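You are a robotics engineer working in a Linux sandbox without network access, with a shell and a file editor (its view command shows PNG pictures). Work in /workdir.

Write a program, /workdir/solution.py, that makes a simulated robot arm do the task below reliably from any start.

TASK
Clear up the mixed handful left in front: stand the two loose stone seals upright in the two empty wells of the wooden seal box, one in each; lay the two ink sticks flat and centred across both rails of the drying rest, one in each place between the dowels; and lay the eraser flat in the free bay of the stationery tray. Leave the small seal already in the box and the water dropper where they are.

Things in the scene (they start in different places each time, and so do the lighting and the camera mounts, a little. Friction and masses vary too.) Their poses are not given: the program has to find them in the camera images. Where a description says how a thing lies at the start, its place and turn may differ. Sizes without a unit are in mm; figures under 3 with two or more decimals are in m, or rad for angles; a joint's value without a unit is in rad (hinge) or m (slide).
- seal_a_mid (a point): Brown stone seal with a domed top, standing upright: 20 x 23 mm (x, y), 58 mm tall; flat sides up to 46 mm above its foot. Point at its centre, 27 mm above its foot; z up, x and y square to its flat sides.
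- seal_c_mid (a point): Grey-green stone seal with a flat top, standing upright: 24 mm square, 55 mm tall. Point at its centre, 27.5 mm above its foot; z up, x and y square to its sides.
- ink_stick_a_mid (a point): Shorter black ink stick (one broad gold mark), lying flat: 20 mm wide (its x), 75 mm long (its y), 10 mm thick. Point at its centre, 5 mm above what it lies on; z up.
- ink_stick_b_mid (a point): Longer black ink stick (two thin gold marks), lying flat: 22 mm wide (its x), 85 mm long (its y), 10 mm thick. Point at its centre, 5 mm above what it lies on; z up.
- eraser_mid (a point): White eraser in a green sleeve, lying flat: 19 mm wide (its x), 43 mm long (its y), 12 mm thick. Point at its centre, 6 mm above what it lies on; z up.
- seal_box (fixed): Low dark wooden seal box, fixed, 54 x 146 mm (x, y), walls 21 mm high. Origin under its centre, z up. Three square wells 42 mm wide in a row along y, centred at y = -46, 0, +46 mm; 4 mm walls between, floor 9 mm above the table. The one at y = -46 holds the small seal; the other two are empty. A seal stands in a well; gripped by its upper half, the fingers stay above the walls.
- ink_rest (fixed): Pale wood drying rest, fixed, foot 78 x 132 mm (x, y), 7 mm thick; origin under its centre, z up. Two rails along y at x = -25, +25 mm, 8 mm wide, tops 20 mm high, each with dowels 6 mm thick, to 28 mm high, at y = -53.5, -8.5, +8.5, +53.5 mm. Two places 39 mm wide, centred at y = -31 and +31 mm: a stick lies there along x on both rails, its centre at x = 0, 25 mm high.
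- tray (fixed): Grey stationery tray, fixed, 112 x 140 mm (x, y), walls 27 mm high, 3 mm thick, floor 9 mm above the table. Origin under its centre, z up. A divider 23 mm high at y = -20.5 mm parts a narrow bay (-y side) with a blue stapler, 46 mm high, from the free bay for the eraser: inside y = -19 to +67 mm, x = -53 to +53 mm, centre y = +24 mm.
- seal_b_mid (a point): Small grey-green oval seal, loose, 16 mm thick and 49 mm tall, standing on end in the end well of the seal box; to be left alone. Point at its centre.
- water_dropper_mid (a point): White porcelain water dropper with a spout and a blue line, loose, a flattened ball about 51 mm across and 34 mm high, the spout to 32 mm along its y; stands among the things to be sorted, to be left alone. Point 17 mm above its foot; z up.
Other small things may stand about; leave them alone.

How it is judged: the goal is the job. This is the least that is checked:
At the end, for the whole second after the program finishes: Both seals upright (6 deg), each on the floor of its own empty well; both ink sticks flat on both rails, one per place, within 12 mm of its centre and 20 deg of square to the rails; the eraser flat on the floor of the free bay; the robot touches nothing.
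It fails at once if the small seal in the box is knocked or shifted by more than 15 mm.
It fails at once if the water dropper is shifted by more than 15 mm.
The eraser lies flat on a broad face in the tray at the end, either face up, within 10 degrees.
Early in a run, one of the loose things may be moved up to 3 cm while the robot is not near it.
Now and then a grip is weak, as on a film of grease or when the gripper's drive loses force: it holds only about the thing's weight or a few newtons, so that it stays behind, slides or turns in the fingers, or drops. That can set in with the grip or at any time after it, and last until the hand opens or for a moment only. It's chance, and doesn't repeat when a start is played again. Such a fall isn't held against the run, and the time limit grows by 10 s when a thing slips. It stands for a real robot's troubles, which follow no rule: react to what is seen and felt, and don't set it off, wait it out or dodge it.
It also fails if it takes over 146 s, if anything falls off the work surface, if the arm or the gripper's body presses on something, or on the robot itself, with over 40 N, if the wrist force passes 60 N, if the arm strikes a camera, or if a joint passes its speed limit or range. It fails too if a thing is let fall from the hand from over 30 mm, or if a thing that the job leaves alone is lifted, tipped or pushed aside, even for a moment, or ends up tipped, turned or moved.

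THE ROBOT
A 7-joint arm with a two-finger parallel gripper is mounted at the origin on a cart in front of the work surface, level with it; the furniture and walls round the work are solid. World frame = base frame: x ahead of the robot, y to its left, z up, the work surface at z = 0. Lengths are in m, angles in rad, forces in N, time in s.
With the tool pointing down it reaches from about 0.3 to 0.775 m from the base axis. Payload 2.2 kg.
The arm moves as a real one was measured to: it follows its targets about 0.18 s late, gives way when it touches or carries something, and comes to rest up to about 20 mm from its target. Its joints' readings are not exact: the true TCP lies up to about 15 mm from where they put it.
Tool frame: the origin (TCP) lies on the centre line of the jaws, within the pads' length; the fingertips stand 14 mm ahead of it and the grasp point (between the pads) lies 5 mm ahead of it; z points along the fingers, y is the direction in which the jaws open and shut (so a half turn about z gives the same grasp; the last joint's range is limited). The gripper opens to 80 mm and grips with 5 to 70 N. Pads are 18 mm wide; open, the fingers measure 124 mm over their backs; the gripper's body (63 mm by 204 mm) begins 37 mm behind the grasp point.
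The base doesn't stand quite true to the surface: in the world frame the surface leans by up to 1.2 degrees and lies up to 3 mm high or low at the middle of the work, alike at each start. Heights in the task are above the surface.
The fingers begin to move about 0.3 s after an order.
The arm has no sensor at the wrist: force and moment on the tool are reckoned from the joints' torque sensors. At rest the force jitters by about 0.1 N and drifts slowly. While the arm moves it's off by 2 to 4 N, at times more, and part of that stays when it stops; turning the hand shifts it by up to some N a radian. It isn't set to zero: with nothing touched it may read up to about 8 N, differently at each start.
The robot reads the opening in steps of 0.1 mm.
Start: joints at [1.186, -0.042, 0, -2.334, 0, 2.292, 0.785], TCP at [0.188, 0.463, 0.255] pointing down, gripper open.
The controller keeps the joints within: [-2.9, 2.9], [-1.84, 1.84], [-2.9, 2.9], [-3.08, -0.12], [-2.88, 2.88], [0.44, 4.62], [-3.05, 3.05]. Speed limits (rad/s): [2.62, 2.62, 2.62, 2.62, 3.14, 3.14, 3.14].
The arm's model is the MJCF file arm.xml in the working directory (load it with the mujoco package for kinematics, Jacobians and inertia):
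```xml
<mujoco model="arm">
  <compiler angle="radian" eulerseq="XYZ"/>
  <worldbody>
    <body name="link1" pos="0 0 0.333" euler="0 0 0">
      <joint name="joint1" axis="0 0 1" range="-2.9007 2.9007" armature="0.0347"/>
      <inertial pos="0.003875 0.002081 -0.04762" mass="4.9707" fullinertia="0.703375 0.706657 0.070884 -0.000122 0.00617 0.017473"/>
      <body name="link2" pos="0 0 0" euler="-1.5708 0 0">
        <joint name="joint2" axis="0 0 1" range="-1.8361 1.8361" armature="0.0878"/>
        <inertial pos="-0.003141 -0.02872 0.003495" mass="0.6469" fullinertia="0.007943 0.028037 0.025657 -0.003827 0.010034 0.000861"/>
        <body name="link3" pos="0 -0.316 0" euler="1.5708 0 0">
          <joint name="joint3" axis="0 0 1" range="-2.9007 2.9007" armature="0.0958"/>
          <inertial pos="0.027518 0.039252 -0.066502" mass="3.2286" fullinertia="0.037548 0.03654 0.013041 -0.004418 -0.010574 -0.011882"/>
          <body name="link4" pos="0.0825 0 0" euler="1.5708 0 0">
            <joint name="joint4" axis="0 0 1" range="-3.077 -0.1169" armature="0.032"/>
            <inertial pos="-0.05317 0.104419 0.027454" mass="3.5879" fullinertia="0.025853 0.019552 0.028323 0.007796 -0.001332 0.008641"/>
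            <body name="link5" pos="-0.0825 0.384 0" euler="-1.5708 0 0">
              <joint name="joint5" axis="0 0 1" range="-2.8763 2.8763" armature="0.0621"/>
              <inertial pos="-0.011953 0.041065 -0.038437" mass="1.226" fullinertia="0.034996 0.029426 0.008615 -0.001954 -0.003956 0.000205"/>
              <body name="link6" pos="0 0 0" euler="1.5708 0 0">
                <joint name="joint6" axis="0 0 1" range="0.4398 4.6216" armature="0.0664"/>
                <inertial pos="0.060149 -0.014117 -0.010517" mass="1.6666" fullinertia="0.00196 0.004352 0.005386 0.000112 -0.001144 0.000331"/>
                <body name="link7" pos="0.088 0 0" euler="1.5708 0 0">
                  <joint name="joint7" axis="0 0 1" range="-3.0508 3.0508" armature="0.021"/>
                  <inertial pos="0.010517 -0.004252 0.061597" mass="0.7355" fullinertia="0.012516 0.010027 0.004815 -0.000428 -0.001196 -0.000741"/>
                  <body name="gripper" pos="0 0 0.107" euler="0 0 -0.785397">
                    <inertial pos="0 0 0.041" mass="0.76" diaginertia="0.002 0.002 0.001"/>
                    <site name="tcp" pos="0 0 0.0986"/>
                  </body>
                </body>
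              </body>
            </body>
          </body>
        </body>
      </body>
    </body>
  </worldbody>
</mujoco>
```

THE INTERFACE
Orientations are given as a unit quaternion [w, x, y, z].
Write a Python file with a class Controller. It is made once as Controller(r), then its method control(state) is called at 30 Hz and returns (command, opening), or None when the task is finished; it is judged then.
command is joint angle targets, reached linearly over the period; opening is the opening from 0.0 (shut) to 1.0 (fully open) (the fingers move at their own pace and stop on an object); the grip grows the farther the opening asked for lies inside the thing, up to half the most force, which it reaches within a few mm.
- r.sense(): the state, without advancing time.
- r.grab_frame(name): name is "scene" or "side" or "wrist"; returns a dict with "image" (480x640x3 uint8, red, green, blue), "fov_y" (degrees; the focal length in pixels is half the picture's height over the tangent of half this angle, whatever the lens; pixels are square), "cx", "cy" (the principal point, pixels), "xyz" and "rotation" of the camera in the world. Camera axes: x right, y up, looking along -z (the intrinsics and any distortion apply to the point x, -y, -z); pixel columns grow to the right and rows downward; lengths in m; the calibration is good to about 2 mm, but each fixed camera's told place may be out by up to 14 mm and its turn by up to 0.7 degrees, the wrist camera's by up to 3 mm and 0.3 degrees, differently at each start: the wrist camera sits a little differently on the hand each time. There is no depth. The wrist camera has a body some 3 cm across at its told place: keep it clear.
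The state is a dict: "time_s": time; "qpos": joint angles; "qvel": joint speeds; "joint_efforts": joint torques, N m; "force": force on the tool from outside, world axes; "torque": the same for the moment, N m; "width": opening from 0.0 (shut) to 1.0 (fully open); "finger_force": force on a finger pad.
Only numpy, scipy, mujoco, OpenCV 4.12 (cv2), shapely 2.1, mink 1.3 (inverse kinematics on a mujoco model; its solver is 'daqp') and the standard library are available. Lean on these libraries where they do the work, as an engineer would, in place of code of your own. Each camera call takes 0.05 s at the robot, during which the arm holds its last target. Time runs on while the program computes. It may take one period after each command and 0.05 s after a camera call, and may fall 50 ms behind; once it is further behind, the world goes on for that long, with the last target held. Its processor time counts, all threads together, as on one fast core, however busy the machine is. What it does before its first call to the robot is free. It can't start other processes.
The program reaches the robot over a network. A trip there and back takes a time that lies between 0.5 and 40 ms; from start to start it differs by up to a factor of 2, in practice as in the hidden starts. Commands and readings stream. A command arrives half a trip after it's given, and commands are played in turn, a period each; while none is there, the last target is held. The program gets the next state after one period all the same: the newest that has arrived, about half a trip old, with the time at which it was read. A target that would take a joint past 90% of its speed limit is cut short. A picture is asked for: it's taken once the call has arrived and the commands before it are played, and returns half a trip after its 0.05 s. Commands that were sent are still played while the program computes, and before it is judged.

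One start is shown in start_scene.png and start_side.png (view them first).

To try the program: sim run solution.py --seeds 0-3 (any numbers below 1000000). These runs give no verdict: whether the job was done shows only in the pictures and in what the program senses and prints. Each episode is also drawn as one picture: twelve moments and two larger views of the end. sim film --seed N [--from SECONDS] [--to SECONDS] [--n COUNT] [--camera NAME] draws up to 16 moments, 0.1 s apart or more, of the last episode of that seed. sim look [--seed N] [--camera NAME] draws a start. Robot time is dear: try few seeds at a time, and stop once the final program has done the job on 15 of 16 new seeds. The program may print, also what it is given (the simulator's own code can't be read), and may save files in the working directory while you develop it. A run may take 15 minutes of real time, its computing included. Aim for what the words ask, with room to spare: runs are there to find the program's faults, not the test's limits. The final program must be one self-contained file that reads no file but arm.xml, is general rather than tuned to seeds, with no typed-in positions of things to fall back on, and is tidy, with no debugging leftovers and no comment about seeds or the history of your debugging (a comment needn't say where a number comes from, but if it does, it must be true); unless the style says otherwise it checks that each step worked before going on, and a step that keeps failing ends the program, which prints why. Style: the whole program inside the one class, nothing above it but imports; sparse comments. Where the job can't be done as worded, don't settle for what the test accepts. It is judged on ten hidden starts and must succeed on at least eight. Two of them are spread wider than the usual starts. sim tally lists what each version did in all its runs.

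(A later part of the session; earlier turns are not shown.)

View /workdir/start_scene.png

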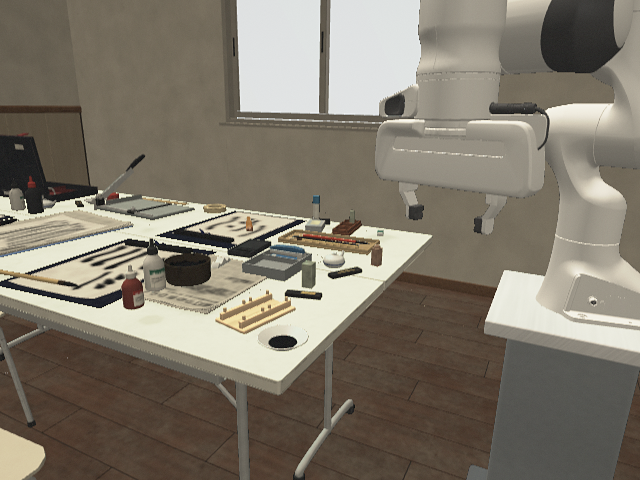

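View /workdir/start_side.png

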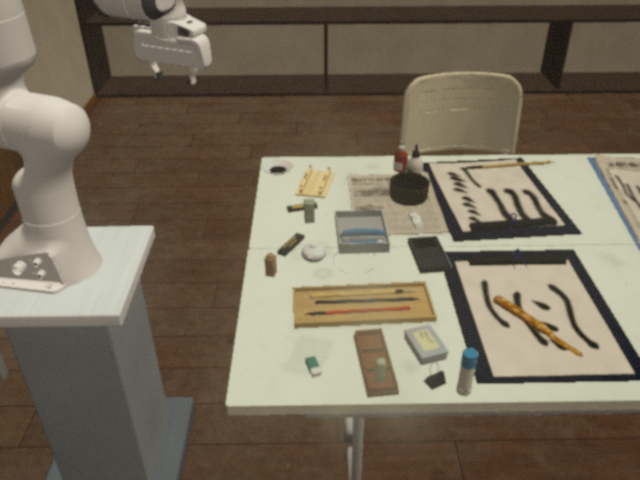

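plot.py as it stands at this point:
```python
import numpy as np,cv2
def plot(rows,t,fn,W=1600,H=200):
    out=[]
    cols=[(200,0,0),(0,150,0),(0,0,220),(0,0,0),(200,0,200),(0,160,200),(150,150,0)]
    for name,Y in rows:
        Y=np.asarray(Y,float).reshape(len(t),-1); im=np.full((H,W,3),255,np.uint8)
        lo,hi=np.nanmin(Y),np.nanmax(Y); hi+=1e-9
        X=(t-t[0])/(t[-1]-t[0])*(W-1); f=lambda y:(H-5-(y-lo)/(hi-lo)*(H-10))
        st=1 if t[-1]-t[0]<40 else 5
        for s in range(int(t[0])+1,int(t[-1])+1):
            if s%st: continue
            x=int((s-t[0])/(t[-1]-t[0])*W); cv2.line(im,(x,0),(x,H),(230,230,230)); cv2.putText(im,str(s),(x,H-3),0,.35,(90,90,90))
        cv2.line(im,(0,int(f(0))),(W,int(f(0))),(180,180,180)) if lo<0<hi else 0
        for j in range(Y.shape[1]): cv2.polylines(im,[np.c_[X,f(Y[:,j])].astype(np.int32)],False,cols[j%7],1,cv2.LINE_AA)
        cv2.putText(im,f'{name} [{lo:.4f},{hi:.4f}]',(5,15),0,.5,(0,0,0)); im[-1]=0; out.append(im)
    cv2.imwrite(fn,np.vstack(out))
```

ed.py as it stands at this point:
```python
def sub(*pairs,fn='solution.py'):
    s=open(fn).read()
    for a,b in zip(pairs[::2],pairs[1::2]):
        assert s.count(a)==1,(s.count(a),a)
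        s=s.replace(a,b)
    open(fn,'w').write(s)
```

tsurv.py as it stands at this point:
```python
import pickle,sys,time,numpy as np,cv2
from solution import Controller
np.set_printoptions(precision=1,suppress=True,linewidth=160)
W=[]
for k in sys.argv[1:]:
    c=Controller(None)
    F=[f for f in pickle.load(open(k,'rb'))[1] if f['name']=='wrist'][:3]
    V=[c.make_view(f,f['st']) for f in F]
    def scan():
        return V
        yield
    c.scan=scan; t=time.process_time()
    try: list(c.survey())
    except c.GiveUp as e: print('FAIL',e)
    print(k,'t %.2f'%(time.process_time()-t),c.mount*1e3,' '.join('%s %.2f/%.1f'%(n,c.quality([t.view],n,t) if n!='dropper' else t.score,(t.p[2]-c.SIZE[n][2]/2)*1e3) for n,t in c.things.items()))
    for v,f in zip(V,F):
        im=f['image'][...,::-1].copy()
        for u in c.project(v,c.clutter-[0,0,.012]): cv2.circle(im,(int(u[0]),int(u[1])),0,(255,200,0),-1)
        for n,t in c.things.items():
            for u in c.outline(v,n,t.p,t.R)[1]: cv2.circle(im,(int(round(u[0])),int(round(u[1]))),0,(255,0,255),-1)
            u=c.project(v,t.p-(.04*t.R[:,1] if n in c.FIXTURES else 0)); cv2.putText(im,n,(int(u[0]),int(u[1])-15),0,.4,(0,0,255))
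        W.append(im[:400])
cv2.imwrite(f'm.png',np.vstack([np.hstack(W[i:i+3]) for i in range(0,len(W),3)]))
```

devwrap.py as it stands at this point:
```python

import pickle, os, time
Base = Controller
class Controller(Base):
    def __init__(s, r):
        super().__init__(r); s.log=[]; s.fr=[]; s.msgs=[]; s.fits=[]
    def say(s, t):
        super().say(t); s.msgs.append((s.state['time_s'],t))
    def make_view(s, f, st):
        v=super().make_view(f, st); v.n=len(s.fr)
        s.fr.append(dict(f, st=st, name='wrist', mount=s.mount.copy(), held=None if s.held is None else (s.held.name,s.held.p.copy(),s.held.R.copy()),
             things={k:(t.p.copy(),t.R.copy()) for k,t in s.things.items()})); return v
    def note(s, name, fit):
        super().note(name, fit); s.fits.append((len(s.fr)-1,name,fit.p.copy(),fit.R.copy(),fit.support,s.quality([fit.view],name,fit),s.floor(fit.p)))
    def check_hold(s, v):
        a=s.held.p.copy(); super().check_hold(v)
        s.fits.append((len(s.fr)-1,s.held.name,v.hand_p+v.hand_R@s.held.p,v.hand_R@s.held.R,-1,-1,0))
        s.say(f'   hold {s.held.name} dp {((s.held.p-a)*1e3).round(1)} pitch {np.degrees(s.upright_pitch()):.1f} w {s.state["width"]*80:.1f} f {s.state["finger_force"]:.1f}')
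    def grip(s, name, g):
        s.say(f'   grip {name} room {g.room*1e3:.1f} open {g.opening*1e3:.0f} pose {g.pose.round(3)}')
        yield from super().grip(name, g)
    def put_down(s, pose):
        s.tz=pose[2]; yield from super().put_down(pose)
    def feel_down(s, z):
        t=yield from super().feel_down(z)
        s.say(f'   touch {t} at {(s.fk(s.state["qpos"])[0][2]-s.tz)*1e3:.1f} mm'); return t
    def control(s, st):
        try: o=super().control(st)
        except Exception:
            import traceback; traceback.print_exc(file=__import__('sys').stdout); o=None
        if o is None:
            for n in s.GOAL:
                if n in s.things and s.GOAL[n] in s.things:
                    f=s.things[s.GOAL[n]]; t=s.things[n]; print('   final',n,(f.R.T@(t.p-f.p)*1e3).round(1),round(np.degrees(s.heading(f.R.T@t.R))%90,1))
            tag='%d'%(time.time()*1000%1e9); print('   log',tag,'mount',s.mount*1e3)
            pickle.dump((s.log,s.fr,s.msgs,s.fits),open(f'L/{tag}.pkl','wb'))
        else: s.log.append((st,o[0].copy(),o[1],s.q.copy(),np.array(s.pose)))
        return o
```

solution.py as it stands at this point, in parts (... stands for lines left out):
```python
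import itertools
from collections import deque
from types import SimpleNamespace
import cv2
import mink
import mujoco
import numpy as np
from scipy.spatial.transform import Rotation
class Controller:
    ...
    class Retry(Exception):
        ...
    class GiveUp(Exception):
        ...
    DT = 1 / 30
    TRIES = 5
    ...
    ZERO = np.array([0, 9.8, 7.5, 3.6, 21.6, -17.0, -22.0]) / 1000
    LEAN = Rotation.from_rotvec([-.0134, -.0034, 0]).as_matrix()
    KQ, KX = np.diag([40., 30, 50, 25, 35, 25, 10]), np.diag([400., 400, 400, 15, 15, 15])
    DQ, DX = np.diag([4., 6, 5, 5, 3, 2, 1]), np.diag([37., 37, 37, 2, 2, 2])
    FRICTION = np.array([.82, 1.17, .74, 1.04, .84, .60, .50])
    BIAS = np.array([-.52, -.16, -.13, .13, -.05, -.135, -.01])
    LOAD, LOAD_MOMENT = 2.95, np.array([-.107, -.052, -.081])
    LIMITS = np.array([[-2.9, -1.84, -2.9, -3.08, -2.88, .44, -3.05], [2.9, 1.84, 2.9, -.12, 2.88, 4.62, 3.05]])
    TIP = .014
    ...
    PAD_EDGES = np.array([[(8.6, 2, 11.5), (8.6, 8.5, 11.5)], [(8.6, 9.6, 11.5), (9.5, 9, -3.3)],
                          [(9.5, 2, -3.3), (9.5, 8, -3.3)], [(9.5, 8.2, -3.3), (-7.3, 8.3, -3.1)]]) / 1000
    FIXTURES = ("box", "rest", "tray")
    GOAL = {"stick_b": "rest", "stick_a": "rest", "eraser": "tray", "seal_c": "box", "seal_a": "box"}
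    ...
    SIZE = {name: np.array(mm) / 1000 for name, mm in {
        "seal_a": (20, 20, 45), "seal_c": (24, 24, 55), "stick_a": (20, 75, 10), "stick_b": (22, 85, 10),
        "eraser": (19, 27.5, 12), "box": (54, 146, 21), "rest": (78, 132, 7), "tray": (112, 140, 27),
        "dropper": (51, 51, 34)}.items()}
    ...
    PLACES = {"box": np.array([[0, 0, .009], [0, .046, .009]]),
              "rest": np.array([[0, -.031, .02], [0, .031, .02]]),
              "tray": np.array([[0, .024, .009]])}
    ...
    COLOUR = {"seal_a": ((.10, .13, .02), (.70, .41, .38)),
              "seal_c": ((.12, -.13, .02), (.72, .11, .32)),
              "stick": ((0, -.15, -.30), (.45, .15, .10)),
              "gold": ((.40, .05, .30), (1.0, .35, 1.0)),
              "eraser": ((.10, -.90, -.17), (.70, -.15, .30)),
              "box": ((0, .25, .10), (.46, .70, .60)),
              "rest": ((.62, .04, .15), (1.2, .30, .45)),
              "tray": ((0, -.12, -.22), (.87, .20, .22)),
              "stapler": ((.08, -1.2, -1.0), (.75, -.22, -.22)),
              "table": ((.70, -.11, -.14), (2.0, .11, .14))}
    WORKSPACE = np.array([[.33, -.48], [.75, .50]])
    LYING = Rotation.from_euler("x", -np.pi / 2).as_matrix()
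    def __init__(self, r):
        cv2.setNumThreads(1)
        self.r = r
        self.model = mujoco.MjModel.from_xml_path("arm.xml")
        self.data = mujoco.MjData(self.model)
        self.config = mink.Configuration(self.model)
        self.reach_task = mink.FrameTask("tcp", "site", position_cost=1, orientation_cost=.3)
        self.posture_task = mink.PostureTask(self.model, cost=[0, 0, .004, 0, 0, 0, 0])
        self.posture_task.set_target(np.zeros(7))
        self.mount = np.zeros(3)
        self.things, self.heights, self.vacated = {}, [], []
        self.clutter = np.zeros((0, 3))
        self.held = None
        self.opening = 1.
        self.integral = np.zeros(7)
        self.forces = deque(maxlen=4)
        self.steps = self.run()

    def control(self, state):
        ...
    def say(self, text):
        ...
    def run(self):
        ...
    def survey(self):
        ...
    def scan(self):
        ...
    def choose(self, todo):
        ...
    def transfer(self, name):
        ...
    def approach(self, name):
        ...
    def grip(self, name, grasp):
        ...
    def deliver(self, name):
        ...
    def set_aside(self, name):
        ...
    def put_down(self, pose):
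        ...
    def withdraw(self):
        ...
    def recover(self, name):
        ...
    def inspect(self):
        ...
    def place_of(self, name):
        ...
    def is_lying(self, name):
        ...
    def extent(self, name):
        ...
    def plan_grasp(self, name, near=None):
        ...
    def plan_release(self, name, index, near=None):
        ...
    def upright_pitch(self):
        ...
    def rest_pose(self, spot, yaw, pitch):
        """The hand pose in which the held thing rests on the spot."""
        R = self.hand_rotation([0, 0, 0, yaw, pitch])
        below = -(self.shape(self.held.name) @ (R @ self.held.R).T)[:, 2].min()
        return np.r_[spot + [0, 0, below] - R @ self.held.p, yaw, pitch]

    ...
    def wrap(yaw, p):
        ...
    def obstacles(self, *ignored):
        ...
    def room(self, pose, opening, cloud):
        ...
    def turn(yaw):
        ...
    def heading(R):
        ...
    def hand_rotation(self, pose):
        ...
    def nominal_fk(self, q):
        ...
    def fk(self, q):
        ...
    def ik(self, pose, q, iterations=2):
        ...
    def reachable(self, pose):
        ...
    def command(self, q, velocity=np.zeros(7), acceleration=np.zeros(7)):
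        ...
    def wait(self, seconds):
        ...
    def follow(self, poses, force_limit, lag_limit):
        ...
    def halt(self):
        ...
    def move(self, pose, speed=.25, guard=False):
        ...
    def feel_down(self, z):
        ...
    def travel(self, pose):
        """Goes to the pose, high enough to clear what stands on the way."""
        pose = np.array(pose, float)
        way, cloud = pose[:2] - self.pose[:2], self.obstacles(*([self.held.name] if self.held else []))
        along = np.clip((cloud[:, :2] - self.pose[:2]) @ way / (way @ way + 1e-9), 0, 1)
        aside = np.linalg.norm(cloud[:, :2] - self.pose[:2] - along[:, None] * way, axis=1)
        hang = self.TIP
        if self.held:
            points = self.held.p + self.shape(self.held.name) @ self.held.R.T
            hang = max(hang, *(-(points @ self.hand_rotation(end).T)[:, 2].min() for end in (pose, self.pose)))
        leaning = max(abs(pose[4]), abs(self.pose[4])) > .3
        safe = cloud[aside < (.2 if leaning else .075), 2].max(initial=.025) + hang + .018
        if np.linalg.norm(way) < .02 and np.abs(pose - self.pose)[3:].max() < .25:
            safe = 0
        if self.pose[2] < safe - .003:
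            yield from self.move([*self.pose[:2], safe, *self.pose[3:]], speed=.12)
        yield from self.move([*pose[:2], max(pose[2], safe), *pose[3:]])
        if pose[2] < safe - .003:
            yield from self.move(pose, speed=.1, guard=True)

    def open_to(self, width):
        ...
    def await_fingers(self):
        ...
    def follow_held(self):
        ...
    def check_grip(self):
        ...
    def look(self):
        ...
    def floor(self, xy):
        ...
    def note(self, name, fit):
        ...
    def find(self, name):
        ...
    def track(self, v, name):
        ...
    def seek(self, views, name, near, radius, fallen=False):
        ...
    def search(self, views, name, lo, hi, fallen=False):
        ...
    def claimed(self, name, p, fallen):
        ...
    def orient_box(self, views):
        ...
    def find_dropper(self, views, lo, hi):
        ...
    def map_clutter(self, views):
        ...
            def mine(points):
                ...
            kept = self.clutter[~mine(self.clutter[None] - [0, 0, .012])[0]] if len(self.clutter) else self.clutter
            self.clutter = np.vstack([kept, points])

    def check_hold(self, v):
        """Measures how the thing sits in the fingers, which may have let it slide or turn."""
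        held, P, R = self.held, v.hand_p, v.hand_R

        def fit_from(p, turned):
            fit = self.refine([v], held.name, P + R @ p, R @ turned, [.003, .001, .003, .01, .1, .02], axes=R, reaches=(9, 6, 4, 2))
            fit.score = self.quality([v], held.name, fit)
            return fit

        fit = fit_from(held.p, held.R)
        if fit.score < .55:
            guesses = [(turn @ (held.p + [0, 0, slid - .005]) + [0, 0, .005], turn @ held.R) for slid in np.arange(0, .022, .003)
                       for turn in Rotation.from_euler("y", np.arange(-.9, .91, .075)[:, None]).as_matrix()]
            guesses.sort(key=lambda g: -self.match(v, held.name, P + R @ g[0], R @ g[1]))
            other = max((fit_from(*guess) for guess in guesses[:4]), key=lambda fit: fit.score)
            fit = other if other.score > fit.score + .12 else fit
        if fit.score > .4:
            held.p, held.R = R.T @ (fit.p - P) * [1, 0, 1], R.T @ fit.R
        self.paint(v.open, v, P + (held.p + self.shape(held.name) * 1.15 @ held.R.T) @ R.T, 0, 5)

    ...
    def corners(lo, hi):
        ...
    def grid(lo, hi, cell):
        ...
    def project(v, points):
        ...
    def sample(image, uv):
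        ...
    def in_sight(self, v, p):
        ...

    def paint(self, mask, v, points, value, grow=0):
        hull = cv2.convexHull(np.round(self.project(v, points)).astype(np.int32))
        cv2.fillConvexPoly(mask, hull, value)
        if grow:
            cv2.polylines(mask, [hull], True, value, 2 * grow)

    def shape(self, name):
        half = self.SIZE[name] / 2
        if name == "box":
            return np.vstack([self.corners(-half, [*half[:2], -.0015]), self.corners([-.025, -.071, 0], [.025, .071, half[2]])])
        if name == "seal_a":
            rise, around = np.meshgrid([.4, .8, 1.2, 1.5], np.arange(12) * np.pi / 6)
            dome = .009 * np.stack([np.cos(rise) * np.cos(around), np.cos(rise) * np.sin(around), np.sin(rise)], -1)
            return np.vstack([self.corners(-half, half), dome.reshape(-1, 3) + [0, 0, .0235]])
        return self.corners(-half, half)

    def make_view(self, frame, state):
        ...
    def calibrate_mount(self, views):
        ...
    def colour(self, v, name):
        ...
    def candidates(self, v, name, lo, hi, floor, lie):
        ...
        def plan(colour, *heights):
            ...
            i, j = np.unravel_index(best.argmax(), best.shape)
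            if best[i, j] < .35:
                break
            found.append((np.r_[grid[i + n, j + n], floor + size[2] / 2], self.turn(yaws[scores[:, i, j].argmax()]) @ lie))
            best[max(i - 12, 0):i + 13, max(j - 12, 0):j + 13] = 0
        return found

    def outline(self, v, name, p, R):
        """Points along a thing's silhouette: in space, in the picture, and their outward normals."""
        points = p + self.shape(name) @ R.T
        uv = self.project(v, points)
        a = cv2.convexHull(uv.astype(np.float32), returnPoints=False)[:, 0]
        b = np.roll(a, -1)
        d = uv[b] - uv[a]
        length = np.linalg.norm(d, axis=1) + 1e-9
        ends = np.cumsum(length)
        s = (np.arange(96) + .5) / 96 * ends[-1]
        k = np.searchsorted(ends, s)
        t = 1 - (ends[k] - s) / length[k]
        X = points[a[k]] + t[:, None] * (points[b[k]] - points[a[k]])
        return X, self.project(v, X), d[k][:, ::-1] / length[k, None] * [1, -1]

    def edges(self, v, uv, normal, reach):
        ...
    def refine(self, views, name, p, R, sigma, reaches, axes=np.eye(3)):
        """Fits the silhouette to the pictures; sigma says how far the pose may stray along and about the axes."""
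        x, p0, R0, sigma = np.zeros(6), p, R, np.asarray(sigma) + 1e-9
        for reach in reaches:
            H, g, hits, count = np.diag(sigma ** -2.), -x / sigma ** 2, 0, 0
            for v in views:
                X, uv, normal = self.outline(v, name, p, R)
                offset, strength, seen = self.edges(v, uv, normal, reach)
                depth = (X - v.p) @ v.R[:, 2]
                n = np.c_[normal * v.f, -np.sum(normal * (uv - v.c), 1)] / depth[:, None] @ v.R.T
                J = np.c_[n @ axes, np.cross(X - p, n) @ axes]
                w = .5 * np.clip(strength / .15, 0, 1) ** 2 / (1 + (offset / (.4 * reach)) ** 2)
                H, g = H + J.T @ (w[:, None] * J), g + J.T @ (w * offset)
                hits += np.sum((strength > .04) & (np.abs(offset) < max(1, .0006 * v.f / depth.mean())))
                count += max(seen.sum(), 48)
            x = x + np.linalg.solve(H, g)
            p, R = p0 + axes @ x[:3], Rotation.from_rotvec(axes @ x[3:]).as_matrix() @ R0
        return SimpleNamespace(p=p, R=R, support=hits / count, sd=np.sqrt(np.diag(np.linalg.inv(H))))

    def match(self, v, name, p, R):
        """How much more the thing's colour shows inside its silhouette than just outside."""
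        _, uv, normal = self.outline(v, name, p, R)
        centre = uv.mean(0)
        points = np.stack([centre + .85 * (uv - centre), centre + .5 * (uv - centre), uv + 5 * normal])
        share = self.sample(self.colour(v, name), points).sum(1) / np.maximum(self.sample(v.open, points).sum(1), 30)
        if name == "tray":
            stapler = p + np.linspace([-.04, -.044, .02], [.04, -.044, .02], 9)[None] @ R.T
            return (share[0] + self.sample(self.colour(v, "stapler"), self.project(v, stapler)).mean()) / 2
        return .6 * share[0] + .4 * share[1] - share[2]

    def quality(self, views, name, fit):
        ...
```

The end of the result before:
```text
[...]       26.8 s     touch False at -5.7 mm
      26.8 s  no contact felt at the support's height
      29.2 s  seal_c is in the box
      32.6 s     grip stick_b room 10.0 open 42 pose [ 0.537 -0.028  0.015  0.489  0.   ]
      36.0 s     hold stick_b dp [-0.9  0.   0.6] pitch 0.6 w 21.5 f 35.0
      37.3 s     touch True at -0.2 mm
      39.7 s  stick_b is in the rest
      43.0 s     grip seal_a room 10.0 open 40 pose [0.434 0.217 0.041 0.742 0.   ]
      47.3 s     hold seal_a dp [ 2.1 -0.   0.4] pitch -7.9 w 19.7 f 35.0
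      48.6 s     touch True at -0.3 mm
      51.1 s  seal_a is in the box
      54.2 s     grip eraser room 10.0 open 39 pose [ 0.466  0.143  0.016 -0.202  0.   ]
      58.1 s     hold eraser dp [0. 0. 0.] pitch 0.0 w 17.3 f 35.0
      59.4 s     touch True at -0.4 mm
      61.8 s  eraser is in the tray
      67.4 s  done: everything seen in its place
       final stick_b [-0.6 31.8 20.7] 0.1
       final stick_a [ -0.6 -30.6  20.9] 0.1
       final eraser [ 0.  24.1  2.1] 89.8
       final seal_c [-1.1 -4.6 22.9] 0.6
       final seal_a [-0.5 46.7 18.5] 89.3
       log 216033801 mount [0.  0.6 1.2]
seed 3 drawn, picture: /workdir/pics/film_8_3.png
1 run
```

```bash
cd /workdir; cat > show.py <<'E'
import pickle,sys,numpy as np,cv2
from solution import Controller
from plot import plot
log,fr,msgs,fits=pickle.load(open(f'L/{sys.argv[1]}.pkl','rb')); c=Controller(None)
a,b=(int(sys.argv[2]),int(sys.argv[3])) if len(sys.argv)>3 else (0,len(fr))
W=[]
for i,f in list(enumerate(fr))[a:b]:
    c.mount=fr[-1]['mount']; v=c.make_view(f,f['st']); im=f['image'][...,::-1].copy(); k=0
    cv2.putText(im,f"#{i} t={f['st']['time_s']:.1f}",(5,18),0,.6,(0,0,255),2)
    for j,n,p,R,su,q,fl in fits:
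        if j==i or (i<3 and j==2):
            for u in c.outline(v,n,p,R)[1]: cv2.circle(im,(int(round(u[0])),int(round(u[1]))),1,(255,0,255),-1)
            if j==i: k+=1; cv2.putText(im,f'{n} s{su:.2f} q{q:.2f} z{(p[2]-(np.abs(R)@c.SIZE[n])[2]/2-fl)*1e3:.1f}',(5,18+20*k),0,.6,(255,0,0),2)
    W.append(im)
n=3 if len(W)<=12 else 5
W+=[W[0]*0]*(-len(W)%n); M=np.vstack([np.hstack(W[i:i+n]) for i in range(0,len(W),n)])
cv2.imwrite('m.png',cv2.resize(M,None,fx=min(1,2000/M.shape[1]),fy=min(1,2000/M.shape[1]),interpolation=cv2.INTER_AREA))
t=np.array([l[0]['time_s'] for l in log]); P=np.array([c.fk(l[0]['qpos'])[0] for l in log]); Q=np.array([c.fk(l[3])[0] for l in log])
e=P-(np.roll(Q,3,0)+np.roll(Q,4,0))/2; e[:5]=0
eq=np.array([l[0]['qpos'] for l in log])-np.roll([l[3] for l in log],4,0); eq[:5]=0
plot([('z',P[:,2]),('err mm',np.clip(e*1e3,-4,4)),('eq',np.clip(eq,-.015,.015)),('F',[l[0]['force'] for l in log]),('w',[(l[0]['width']*80,l[2]*80,l[0]['finger_force']) for l in log])],t,'m1.png',W=2000)
E
python show.py 216033801
```

View /workdir/m.png

View /workdir/m1.png

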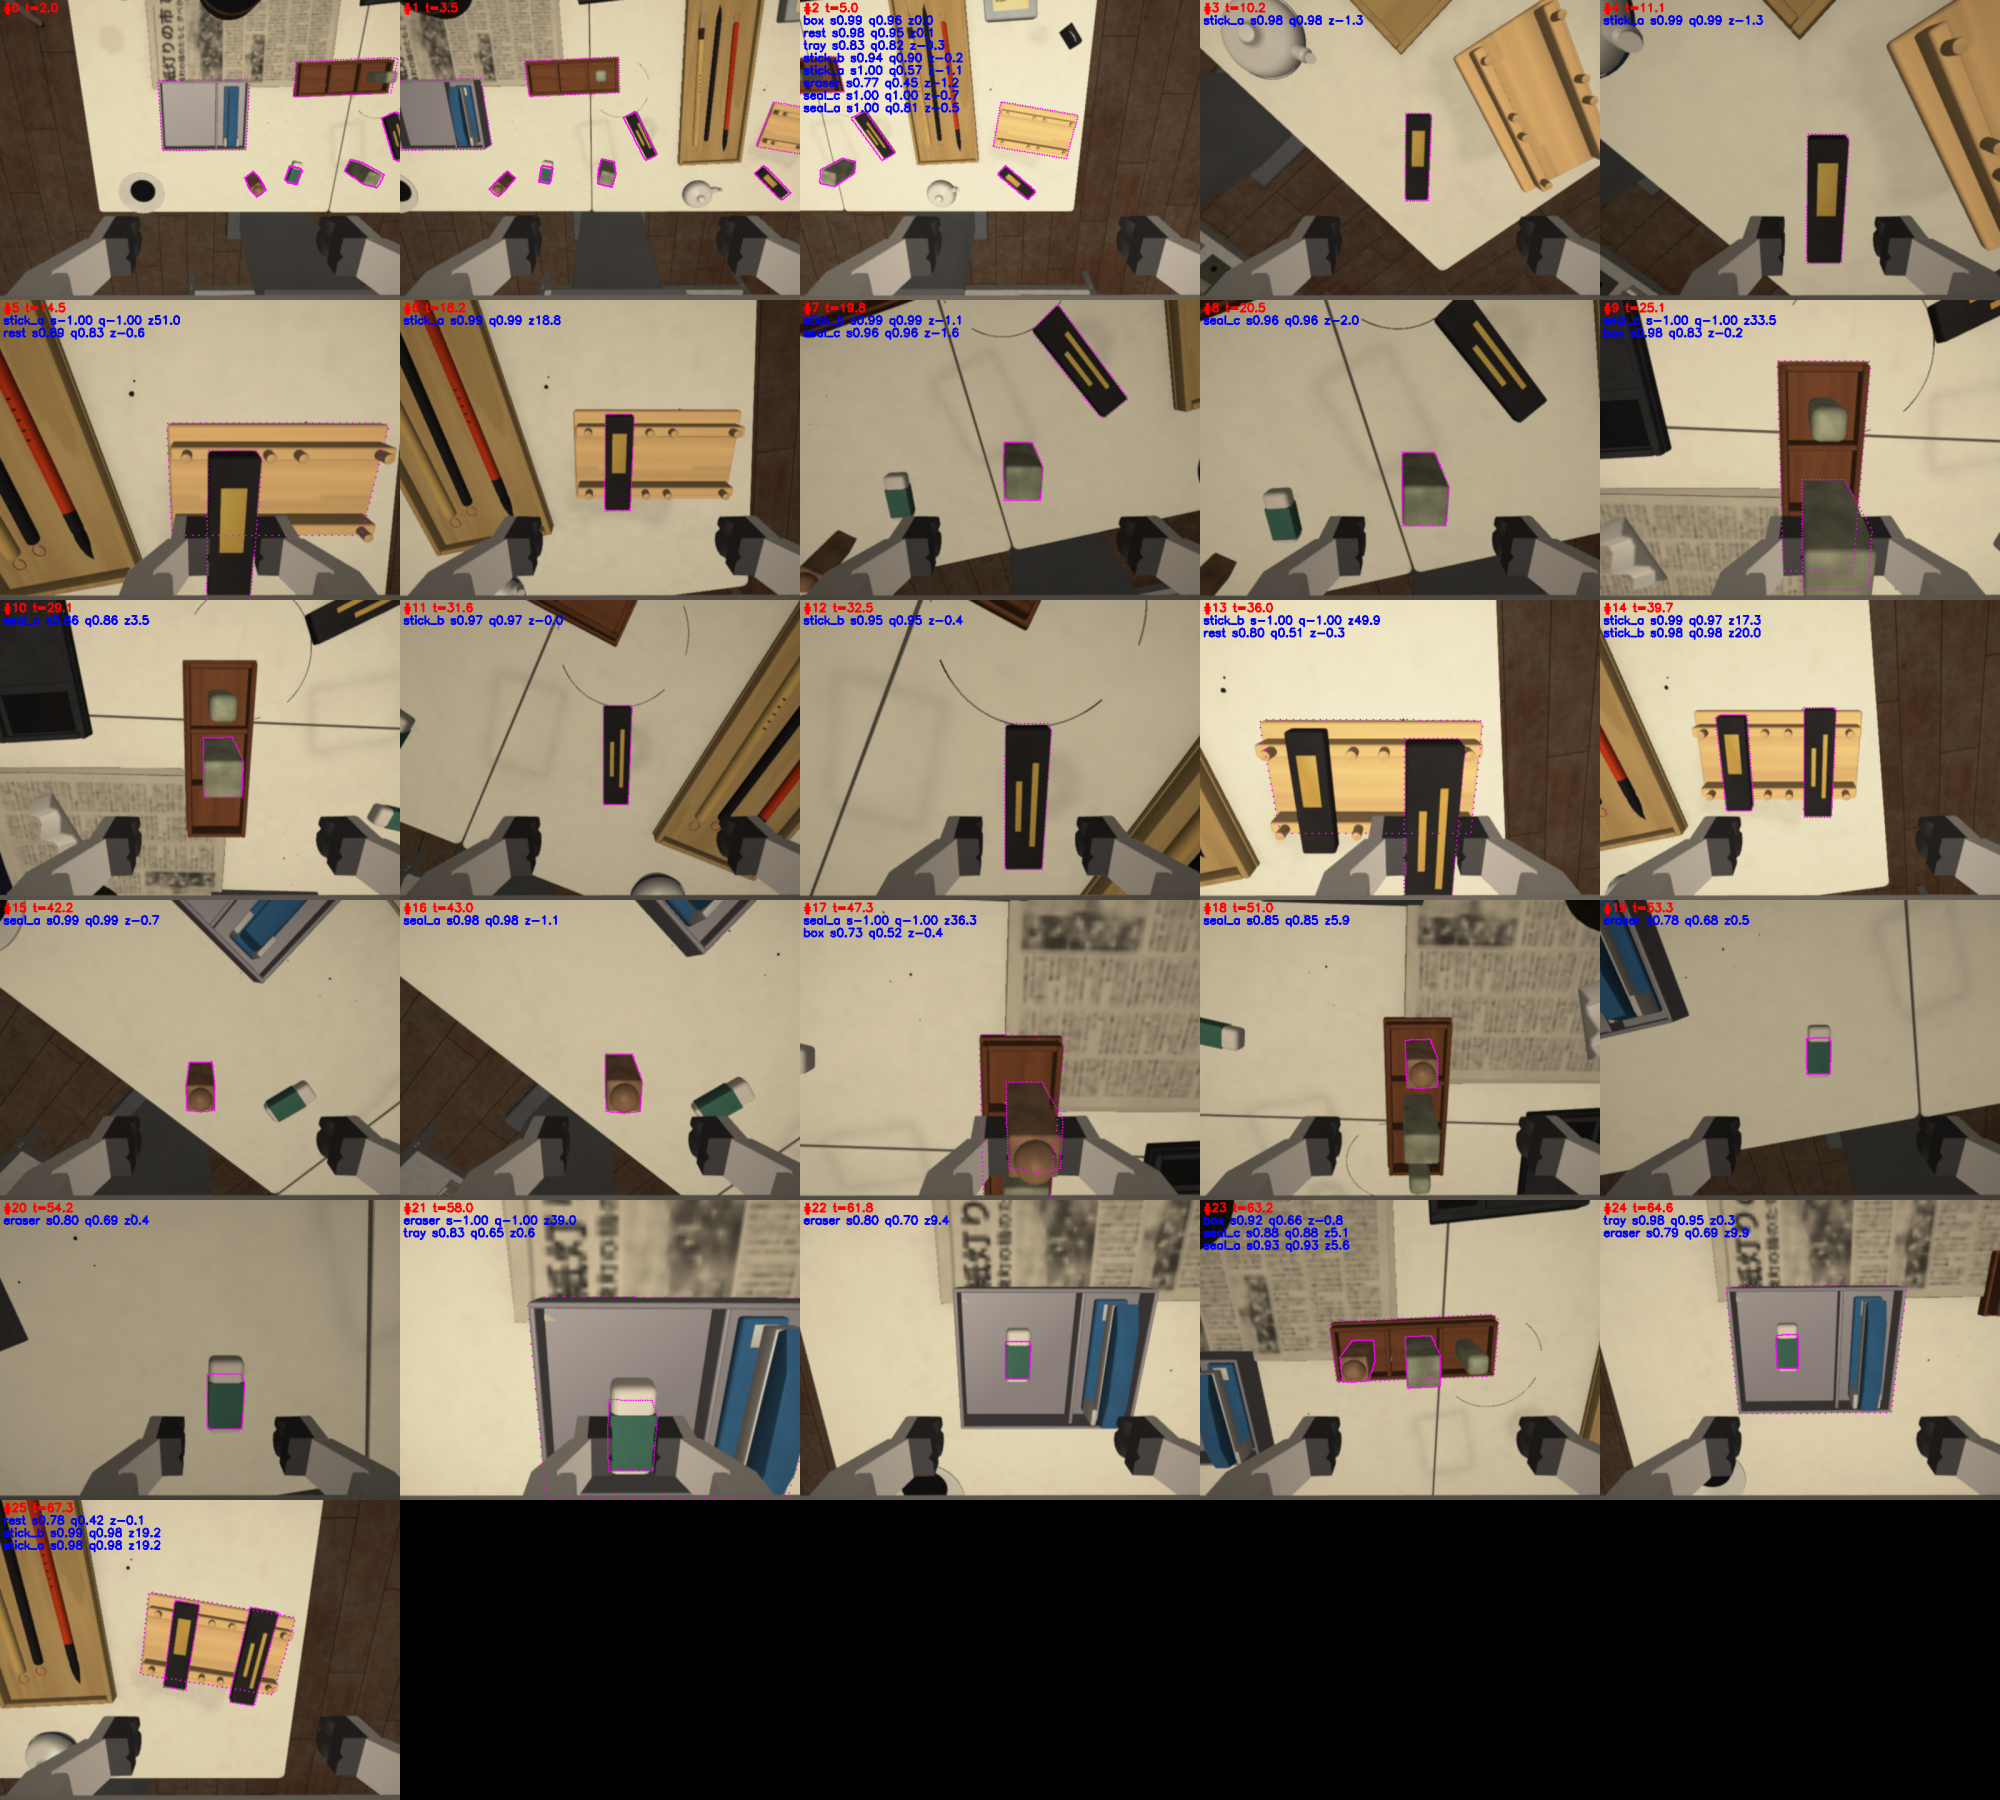

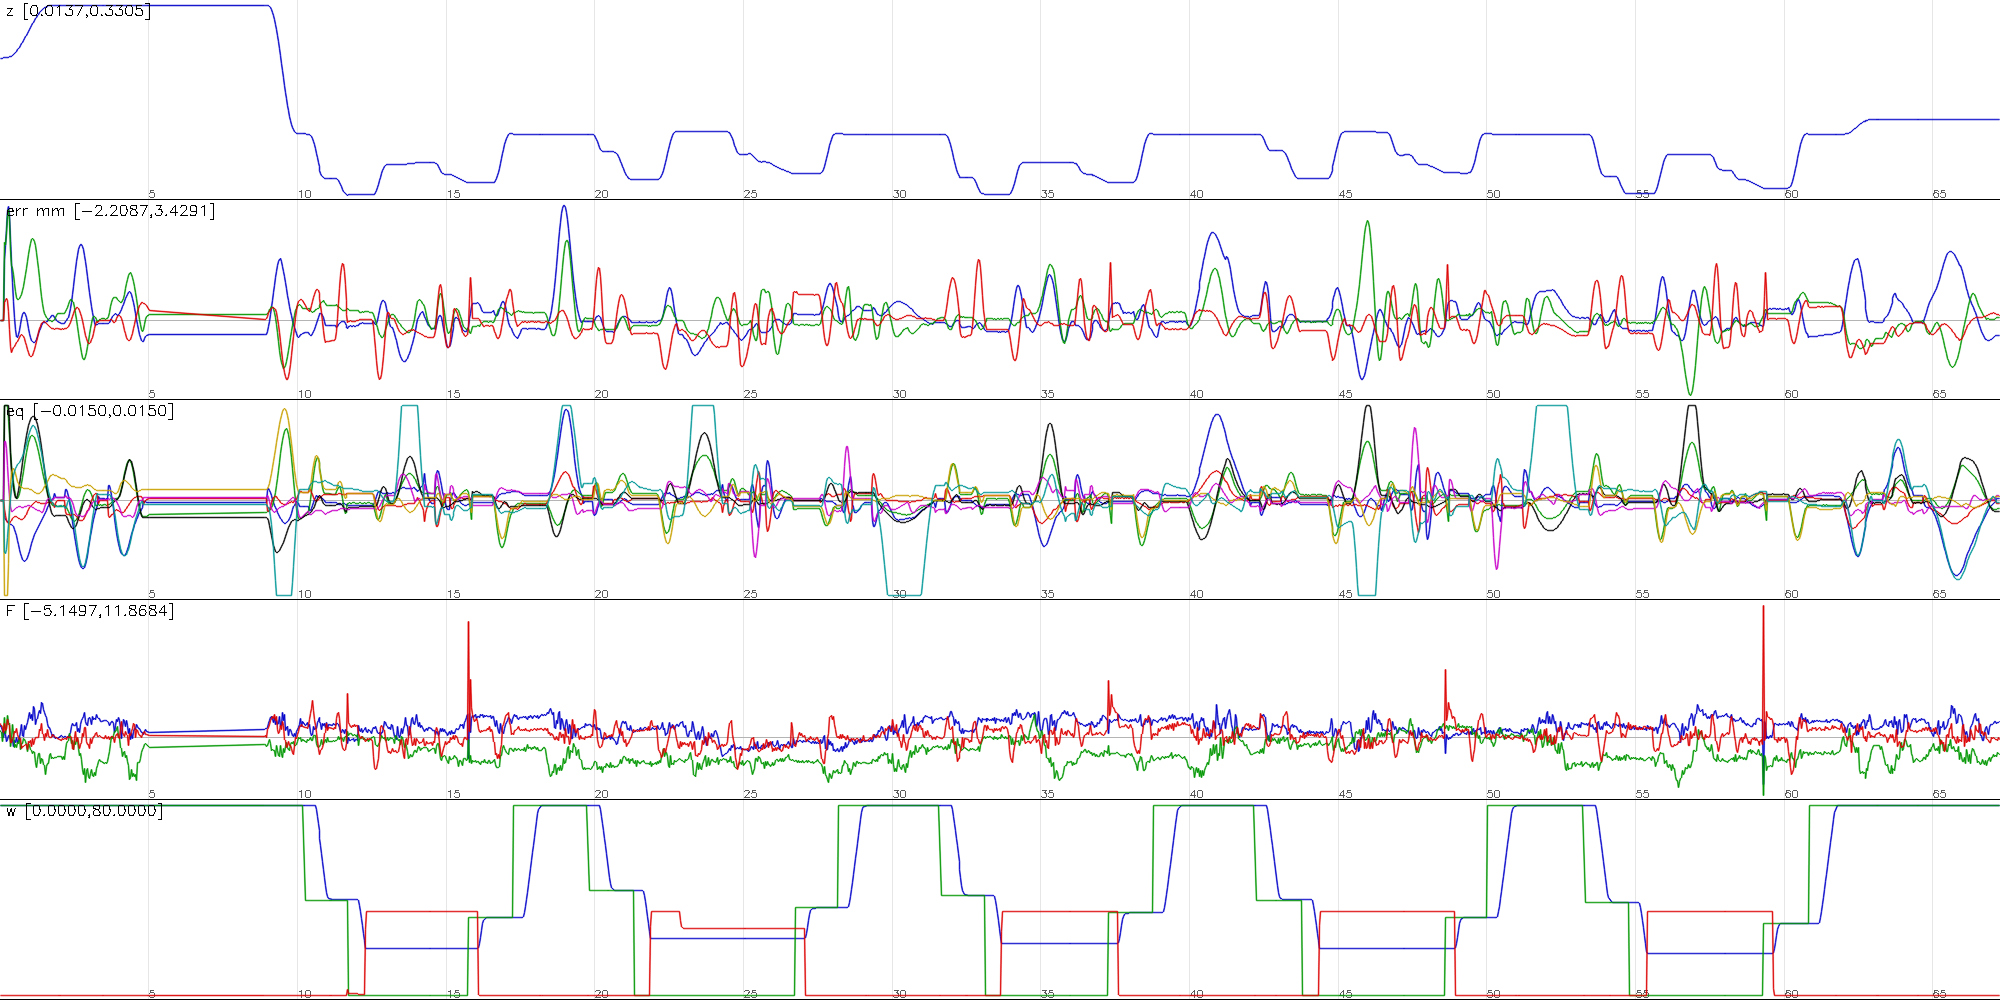

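```bash
cd /workdir; python - <<'E'
import pickle,numpy as np,cv2
from solution import Controller
log,fr,msgs,fits=pickle.load(open('L/216033801.pkl','rb')); c=Controller(None); c.mount=fr[-1]['mount']; W=[]
for i in (9,17,5,21):
    f=fr[i]; v=c.make_view(f,f['st']); im=cv2.resize(f['image'][...,::-1],None,fx=3,fy=3,interpolation=cv2.INTER_CUBIC)
    im[cv2.resize(v.open,None,fx=3,fy=3)==0,0]+=30
    n,p,R=f['held']; 
    for (P,RR,col) in [(v.hand_p+v.hand_R@p,v.hand_R@R,(0,255,0))]+[(a[2],a[3],(255,0,255)) for a in fits if a[0]==i and a[1]==n]:
        u=c.project(v,P+c.corners(-c.SIZE[n]/2,c.SIZE[n]/2)@RR.T)*3+1
        for a in range(8):
            for b in (1,2,4):
                if not a&b: cv2.line(im,tuple(u[a].astype(int)),tuple(u[a|b].astype(int)),col)
    W.append(im[660:,850:1350]); print(p*1e3)
cv2.imwrite('m.png',np.hstack(W))
E
```

View /workdir/m.png

```text
[ 1.00775823e-02 -0.00000000e+00  1.51139271e+01]
[ 0.0591054   0.         20.20384142]
[-0.12845703  0.         11.53583081]
[ 0.28446989 -0.         10.12922595]
```

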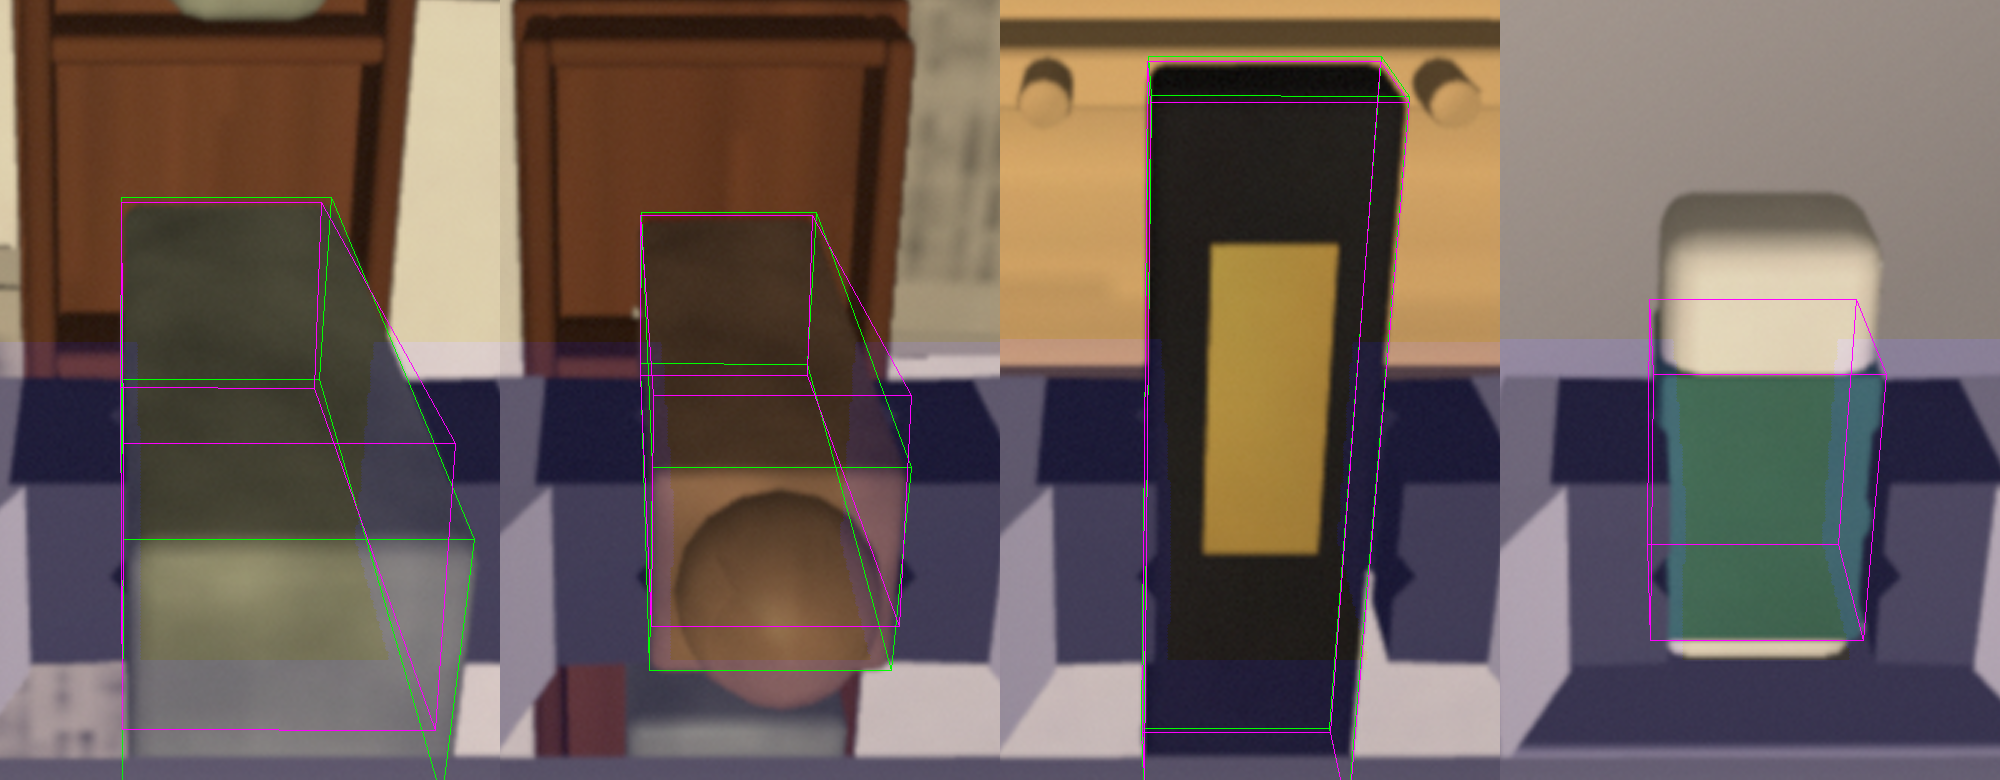

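```bash
cd /workdir; python - <<'E'
from ed import sub
sub('''    def shape(self, name):
        half = self.SIZE[name] / 2
''','''    def shape(self, name):
        """Corners of the thing's convex outline."""
        half = self.SIZE[name] / 2
''',
'''            return np.vstack([self.corners(-half, half), dome.reshape(-1, 3) + [0, 0, .0235]])
        return self.corners(-half, half)
''','''            return np.vstack([self.corners(-half, half), dome.reshape(-1, 3) + [0, 0, .0245]])
        if name == "eraser":
            # The rubber hides the sleeve's lower ends.
            points = self.corners(-half, half)
            points[::2, 1] *= .3
            return points
        bevel = {"seal_c": .0012, "stick_a": .0007, "stick_b": .0007}.get(name, 0)
        return np.vstack([self.corners(-inset, inset) for inset in half - bevel * (1 - np.eye(3))])
''',
'''        self.mount = np.zeros(3)
''','''        self.shapes = {name: self.shape(name) for name in self.SIZE}
        self.mount = np.zeros(3)
''',
'self.shape(self.held.name) @ (R','self.shapes[self.held.name] @ (R',
'self.held.p + self.shape(self.held.name)','self.held.p + self.shapes[self.held.name]',
'self.shape(held.name) * 1.15','self.shapes[held.name] * 1.15',
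'''    def outline(self, v, name, p, R):
        """Points along a thing's silhouette: in space, in the picture, and their outward normals."""
        points = p + self.shape(name) @ R.T
''','''    def outline(self, v, points, count=96):
        """Points along a convex silhouette: in space, in the picture, and their outward normals."""
''',
'(np.arange(96) + .5) / 96','(np.arange(count) + .5) / count',
'''                X, uv, normal = self.outline(v, name, p, R)
''','''                X, uv, normal = self.outline(v, p + self.shapes[name] @ R.T)
                if name.startswith("seal"):
                    block = p + self.corners(*np.outer([-.5, .5], self.SIZE[name] - .0006)) @ R.T
                    top = self.outline(v, block[np.argsort(block[:, 2])[4:]], 64)
                    X, uv, normal = (np.vstack(pair) for pair in zip((X, uv, normal), top))
''',
'_, uv, normal = self.outline(v, name, p, R)','_, uv, normal = self.outline(v, p + self.shapes[name] @ R.T)',
'count += max(seen.sum(), 48)','count += max(seen.sum(), 30 if self.held else 48)',
'''        def fit_from(p, turned):
            fit = self.refine([v], held.name, P + R @ p, R @ turned, [.003, .001, .003, .01, .1, .02], axes=R, reaches=(9, 6, 4, 2))
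''','''        def fit_from(p, turned, give):
            fit = self.refine([v], held.name, P + R @ p, R @ turned, np.array([.001, .0003, .001, 0, .03, 0]) * give, (9, 6, 4, 3), R)
''',
'''        fit = fit_from(held.p, held.R)
        if fit.score < .55:
''','''        unmoved = fit_from(held.p, held.R, .3)
        if unmoved.score < .8:
''',
'''            other = max((fit_from(*guess) for guess in guesses[:4]), key=lambda fit: fit.score)
            fit = other if other.score > fit.score + .12 else fit
        if fit.score > .4:
            held.p, held.R = R.T @ (fit.p - P) * [1, 0, 1], R.T @ fit.R
''','''            moved = max((fit_from(*guess, 2) for guess in guesses[:12]), key=lambda fit: fit.score)
            if moved.score > max(unmoved.score + .15, .45):
                self.say(f"{held.name} has shifted in the fingers")
                held.p, held.R = R.T @ (moved.p - P) * [1, 0, 1], R.T @ moved.R
''')
for fn in ('show.py','tsurv.py'):
    s=open(fn).read().replace('c.outline(v,n,p,R)','c.outline(v,p+c.shapes[n]@R.T)').replace('c.outline(v,n,t.p,t.R)','c.outline(v,t.p+c.shapes[n]@t.R.T)'); open(fn,'w').write(s)
E
cat > refit.py <<'E'
import pickle,sys,numpy as np,cv2
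from solution import Controller
from types import SimpleNamespace as NS
from collections import defaultdict
Z=defaultdict(list)
for tag in sys.argv[1:]:
    log,fr,msgs,fits=pickle.load(open(f'L/{tag}.pkl','rb')); c=Controller(None); c.mount=fr[-1]['mount']; c.state={'time_s':0}
    for j,n,p,R,su,q,fl in fits:
        if j<3: continue
        v=c.make_view(fr[j],fr[j]['st'])
        if su<0:
            c.held=NS(name=n,p=fr[j]['held'][1],R=fr[j]['held'][2]); h=c.held
            f=c.refine([v],n,v.hand_p+v.hand_R@h.p,v.hand_R@h.R,np.array([.001,.0003,.001,0,.03,0])*.3,(9,6,4,3),v.hand_R)
            print('hold',j,n,'sup %.2f q %.2f'%(f.support,c.quality([v],n,f)),((v.hand_R.T@(f.p-v.hand_p)-h.p)*1e3).round(1)); c.check_hold(v); c.held=None
        elif fr[j]['held'] is None:
            f=c.refine([v],n,p,R,[.004,.004,.006,0,0,.1],(6,4,3,2,2)); Z[n].append('%.1f(%.2f)'%((f.p[2]-c.SIZE[n][2]/2)*1e3,c.quality([v],n,f)))
for n in Z: print(n,*Z[n])
E
python refit.py 216033801
cat > exp1.py <<'E'

Dev = Controller
class Controller(Dev):
    def survey(s):
        yield from super().survey()
        cloud=s.obstacles()
        for y0 in (-.3,0,.3):
            g=s.grid([.42,y0-.1],[.6,y0+.1],.01).reshape(-1,2); s.opening=.3
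            xy=max(g,key=lambda p:min(s.room(np.r_[p,.014,0,0],.024,cloud),.0149)*10+np.linalg.norm(cloud[:,:2]-p,axis=1).min())
            yield from s.travel([*xy,.03,0,0]); s.tz=.014; s.say(f'{xy} floor {s.floor(xy)*1e3:.1f}')
            yield from s.feel_down(.005); yield from s.wait(.3); s.say(str(s.fk(s.state['qpos'])[0][2]-.014))
    toppled=()
    def deliver(s,name):
        if name.startswith('seal') and name not in s.toppled:
            s.toppled+=(name,)
            p=s.pose.copy(); yield from s.move(p+[0,0,.012,0,0]); yield from s.move(p+[0,0,.012,0,.6])
            s.held=None; s.opening=.6; yield from s.wait(1.); s.things[name].seen=False
            raise s.Retry('toppled on purpose')
        yield from super().deliver(name)
E
cat solution.py devwrap.py exp1.py > dev.py; sim run dev.py --seeds 4
```

```text
hold 5 stick_a sup 1.00 q 0.85 [-0.2 -0.  -0.1]
hold 9 seal_c sup 0.98 q 0.97 [-0.   0.  -0.1]
hold 13 stick_b sup 1.00 q 1.00 [-0.4  0.1 -0.3]
hold 17 seal_a sup 0.93 q 0.94 [-0.2 -0.  -0.1]
hold 21 eraser sup 0.97 q 0.97 [ 0.1  0.  -0. ]
stick_a -1.1(1.00) -1.8(1.00) 18.8(1.00) 17.9(0.99) 19.2(1.00)
stick_b -0.9(1.00) 0.3(0.99) -0.8(0.99) 19.5(1.00) 19.1(1.00)
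seal_c 0.4(0.93) 0.2(0.98) 6.8(0.99) 8.0(0.93)
seal_a 0.1(0.85) 0.2(0.77) 4.6(0.85) 5.9(0.91)
eraser 1.3(0.98) -0.2(0.95) 10.7(0.99) 11.0(0.99)
box -1.4(0.66)
tray -0.2(0.95)
rest -1.6(0.42)
seed 4: ran (7.31 s, 0.99 s of it while the program computed)
  peaks (forces smoothed over 0.04 s; joint_speed as a share of its limit): {'wrist_N': 1.87, 'joint_speed': 0.35}
  printed:
       5.0 s  stopped: can't find stick_b
       log 216161880 mount [-0.2  0.4 -2.4]
seed 4 drawn, picture: /workdir/pics/film_9_4.png
1 run
```

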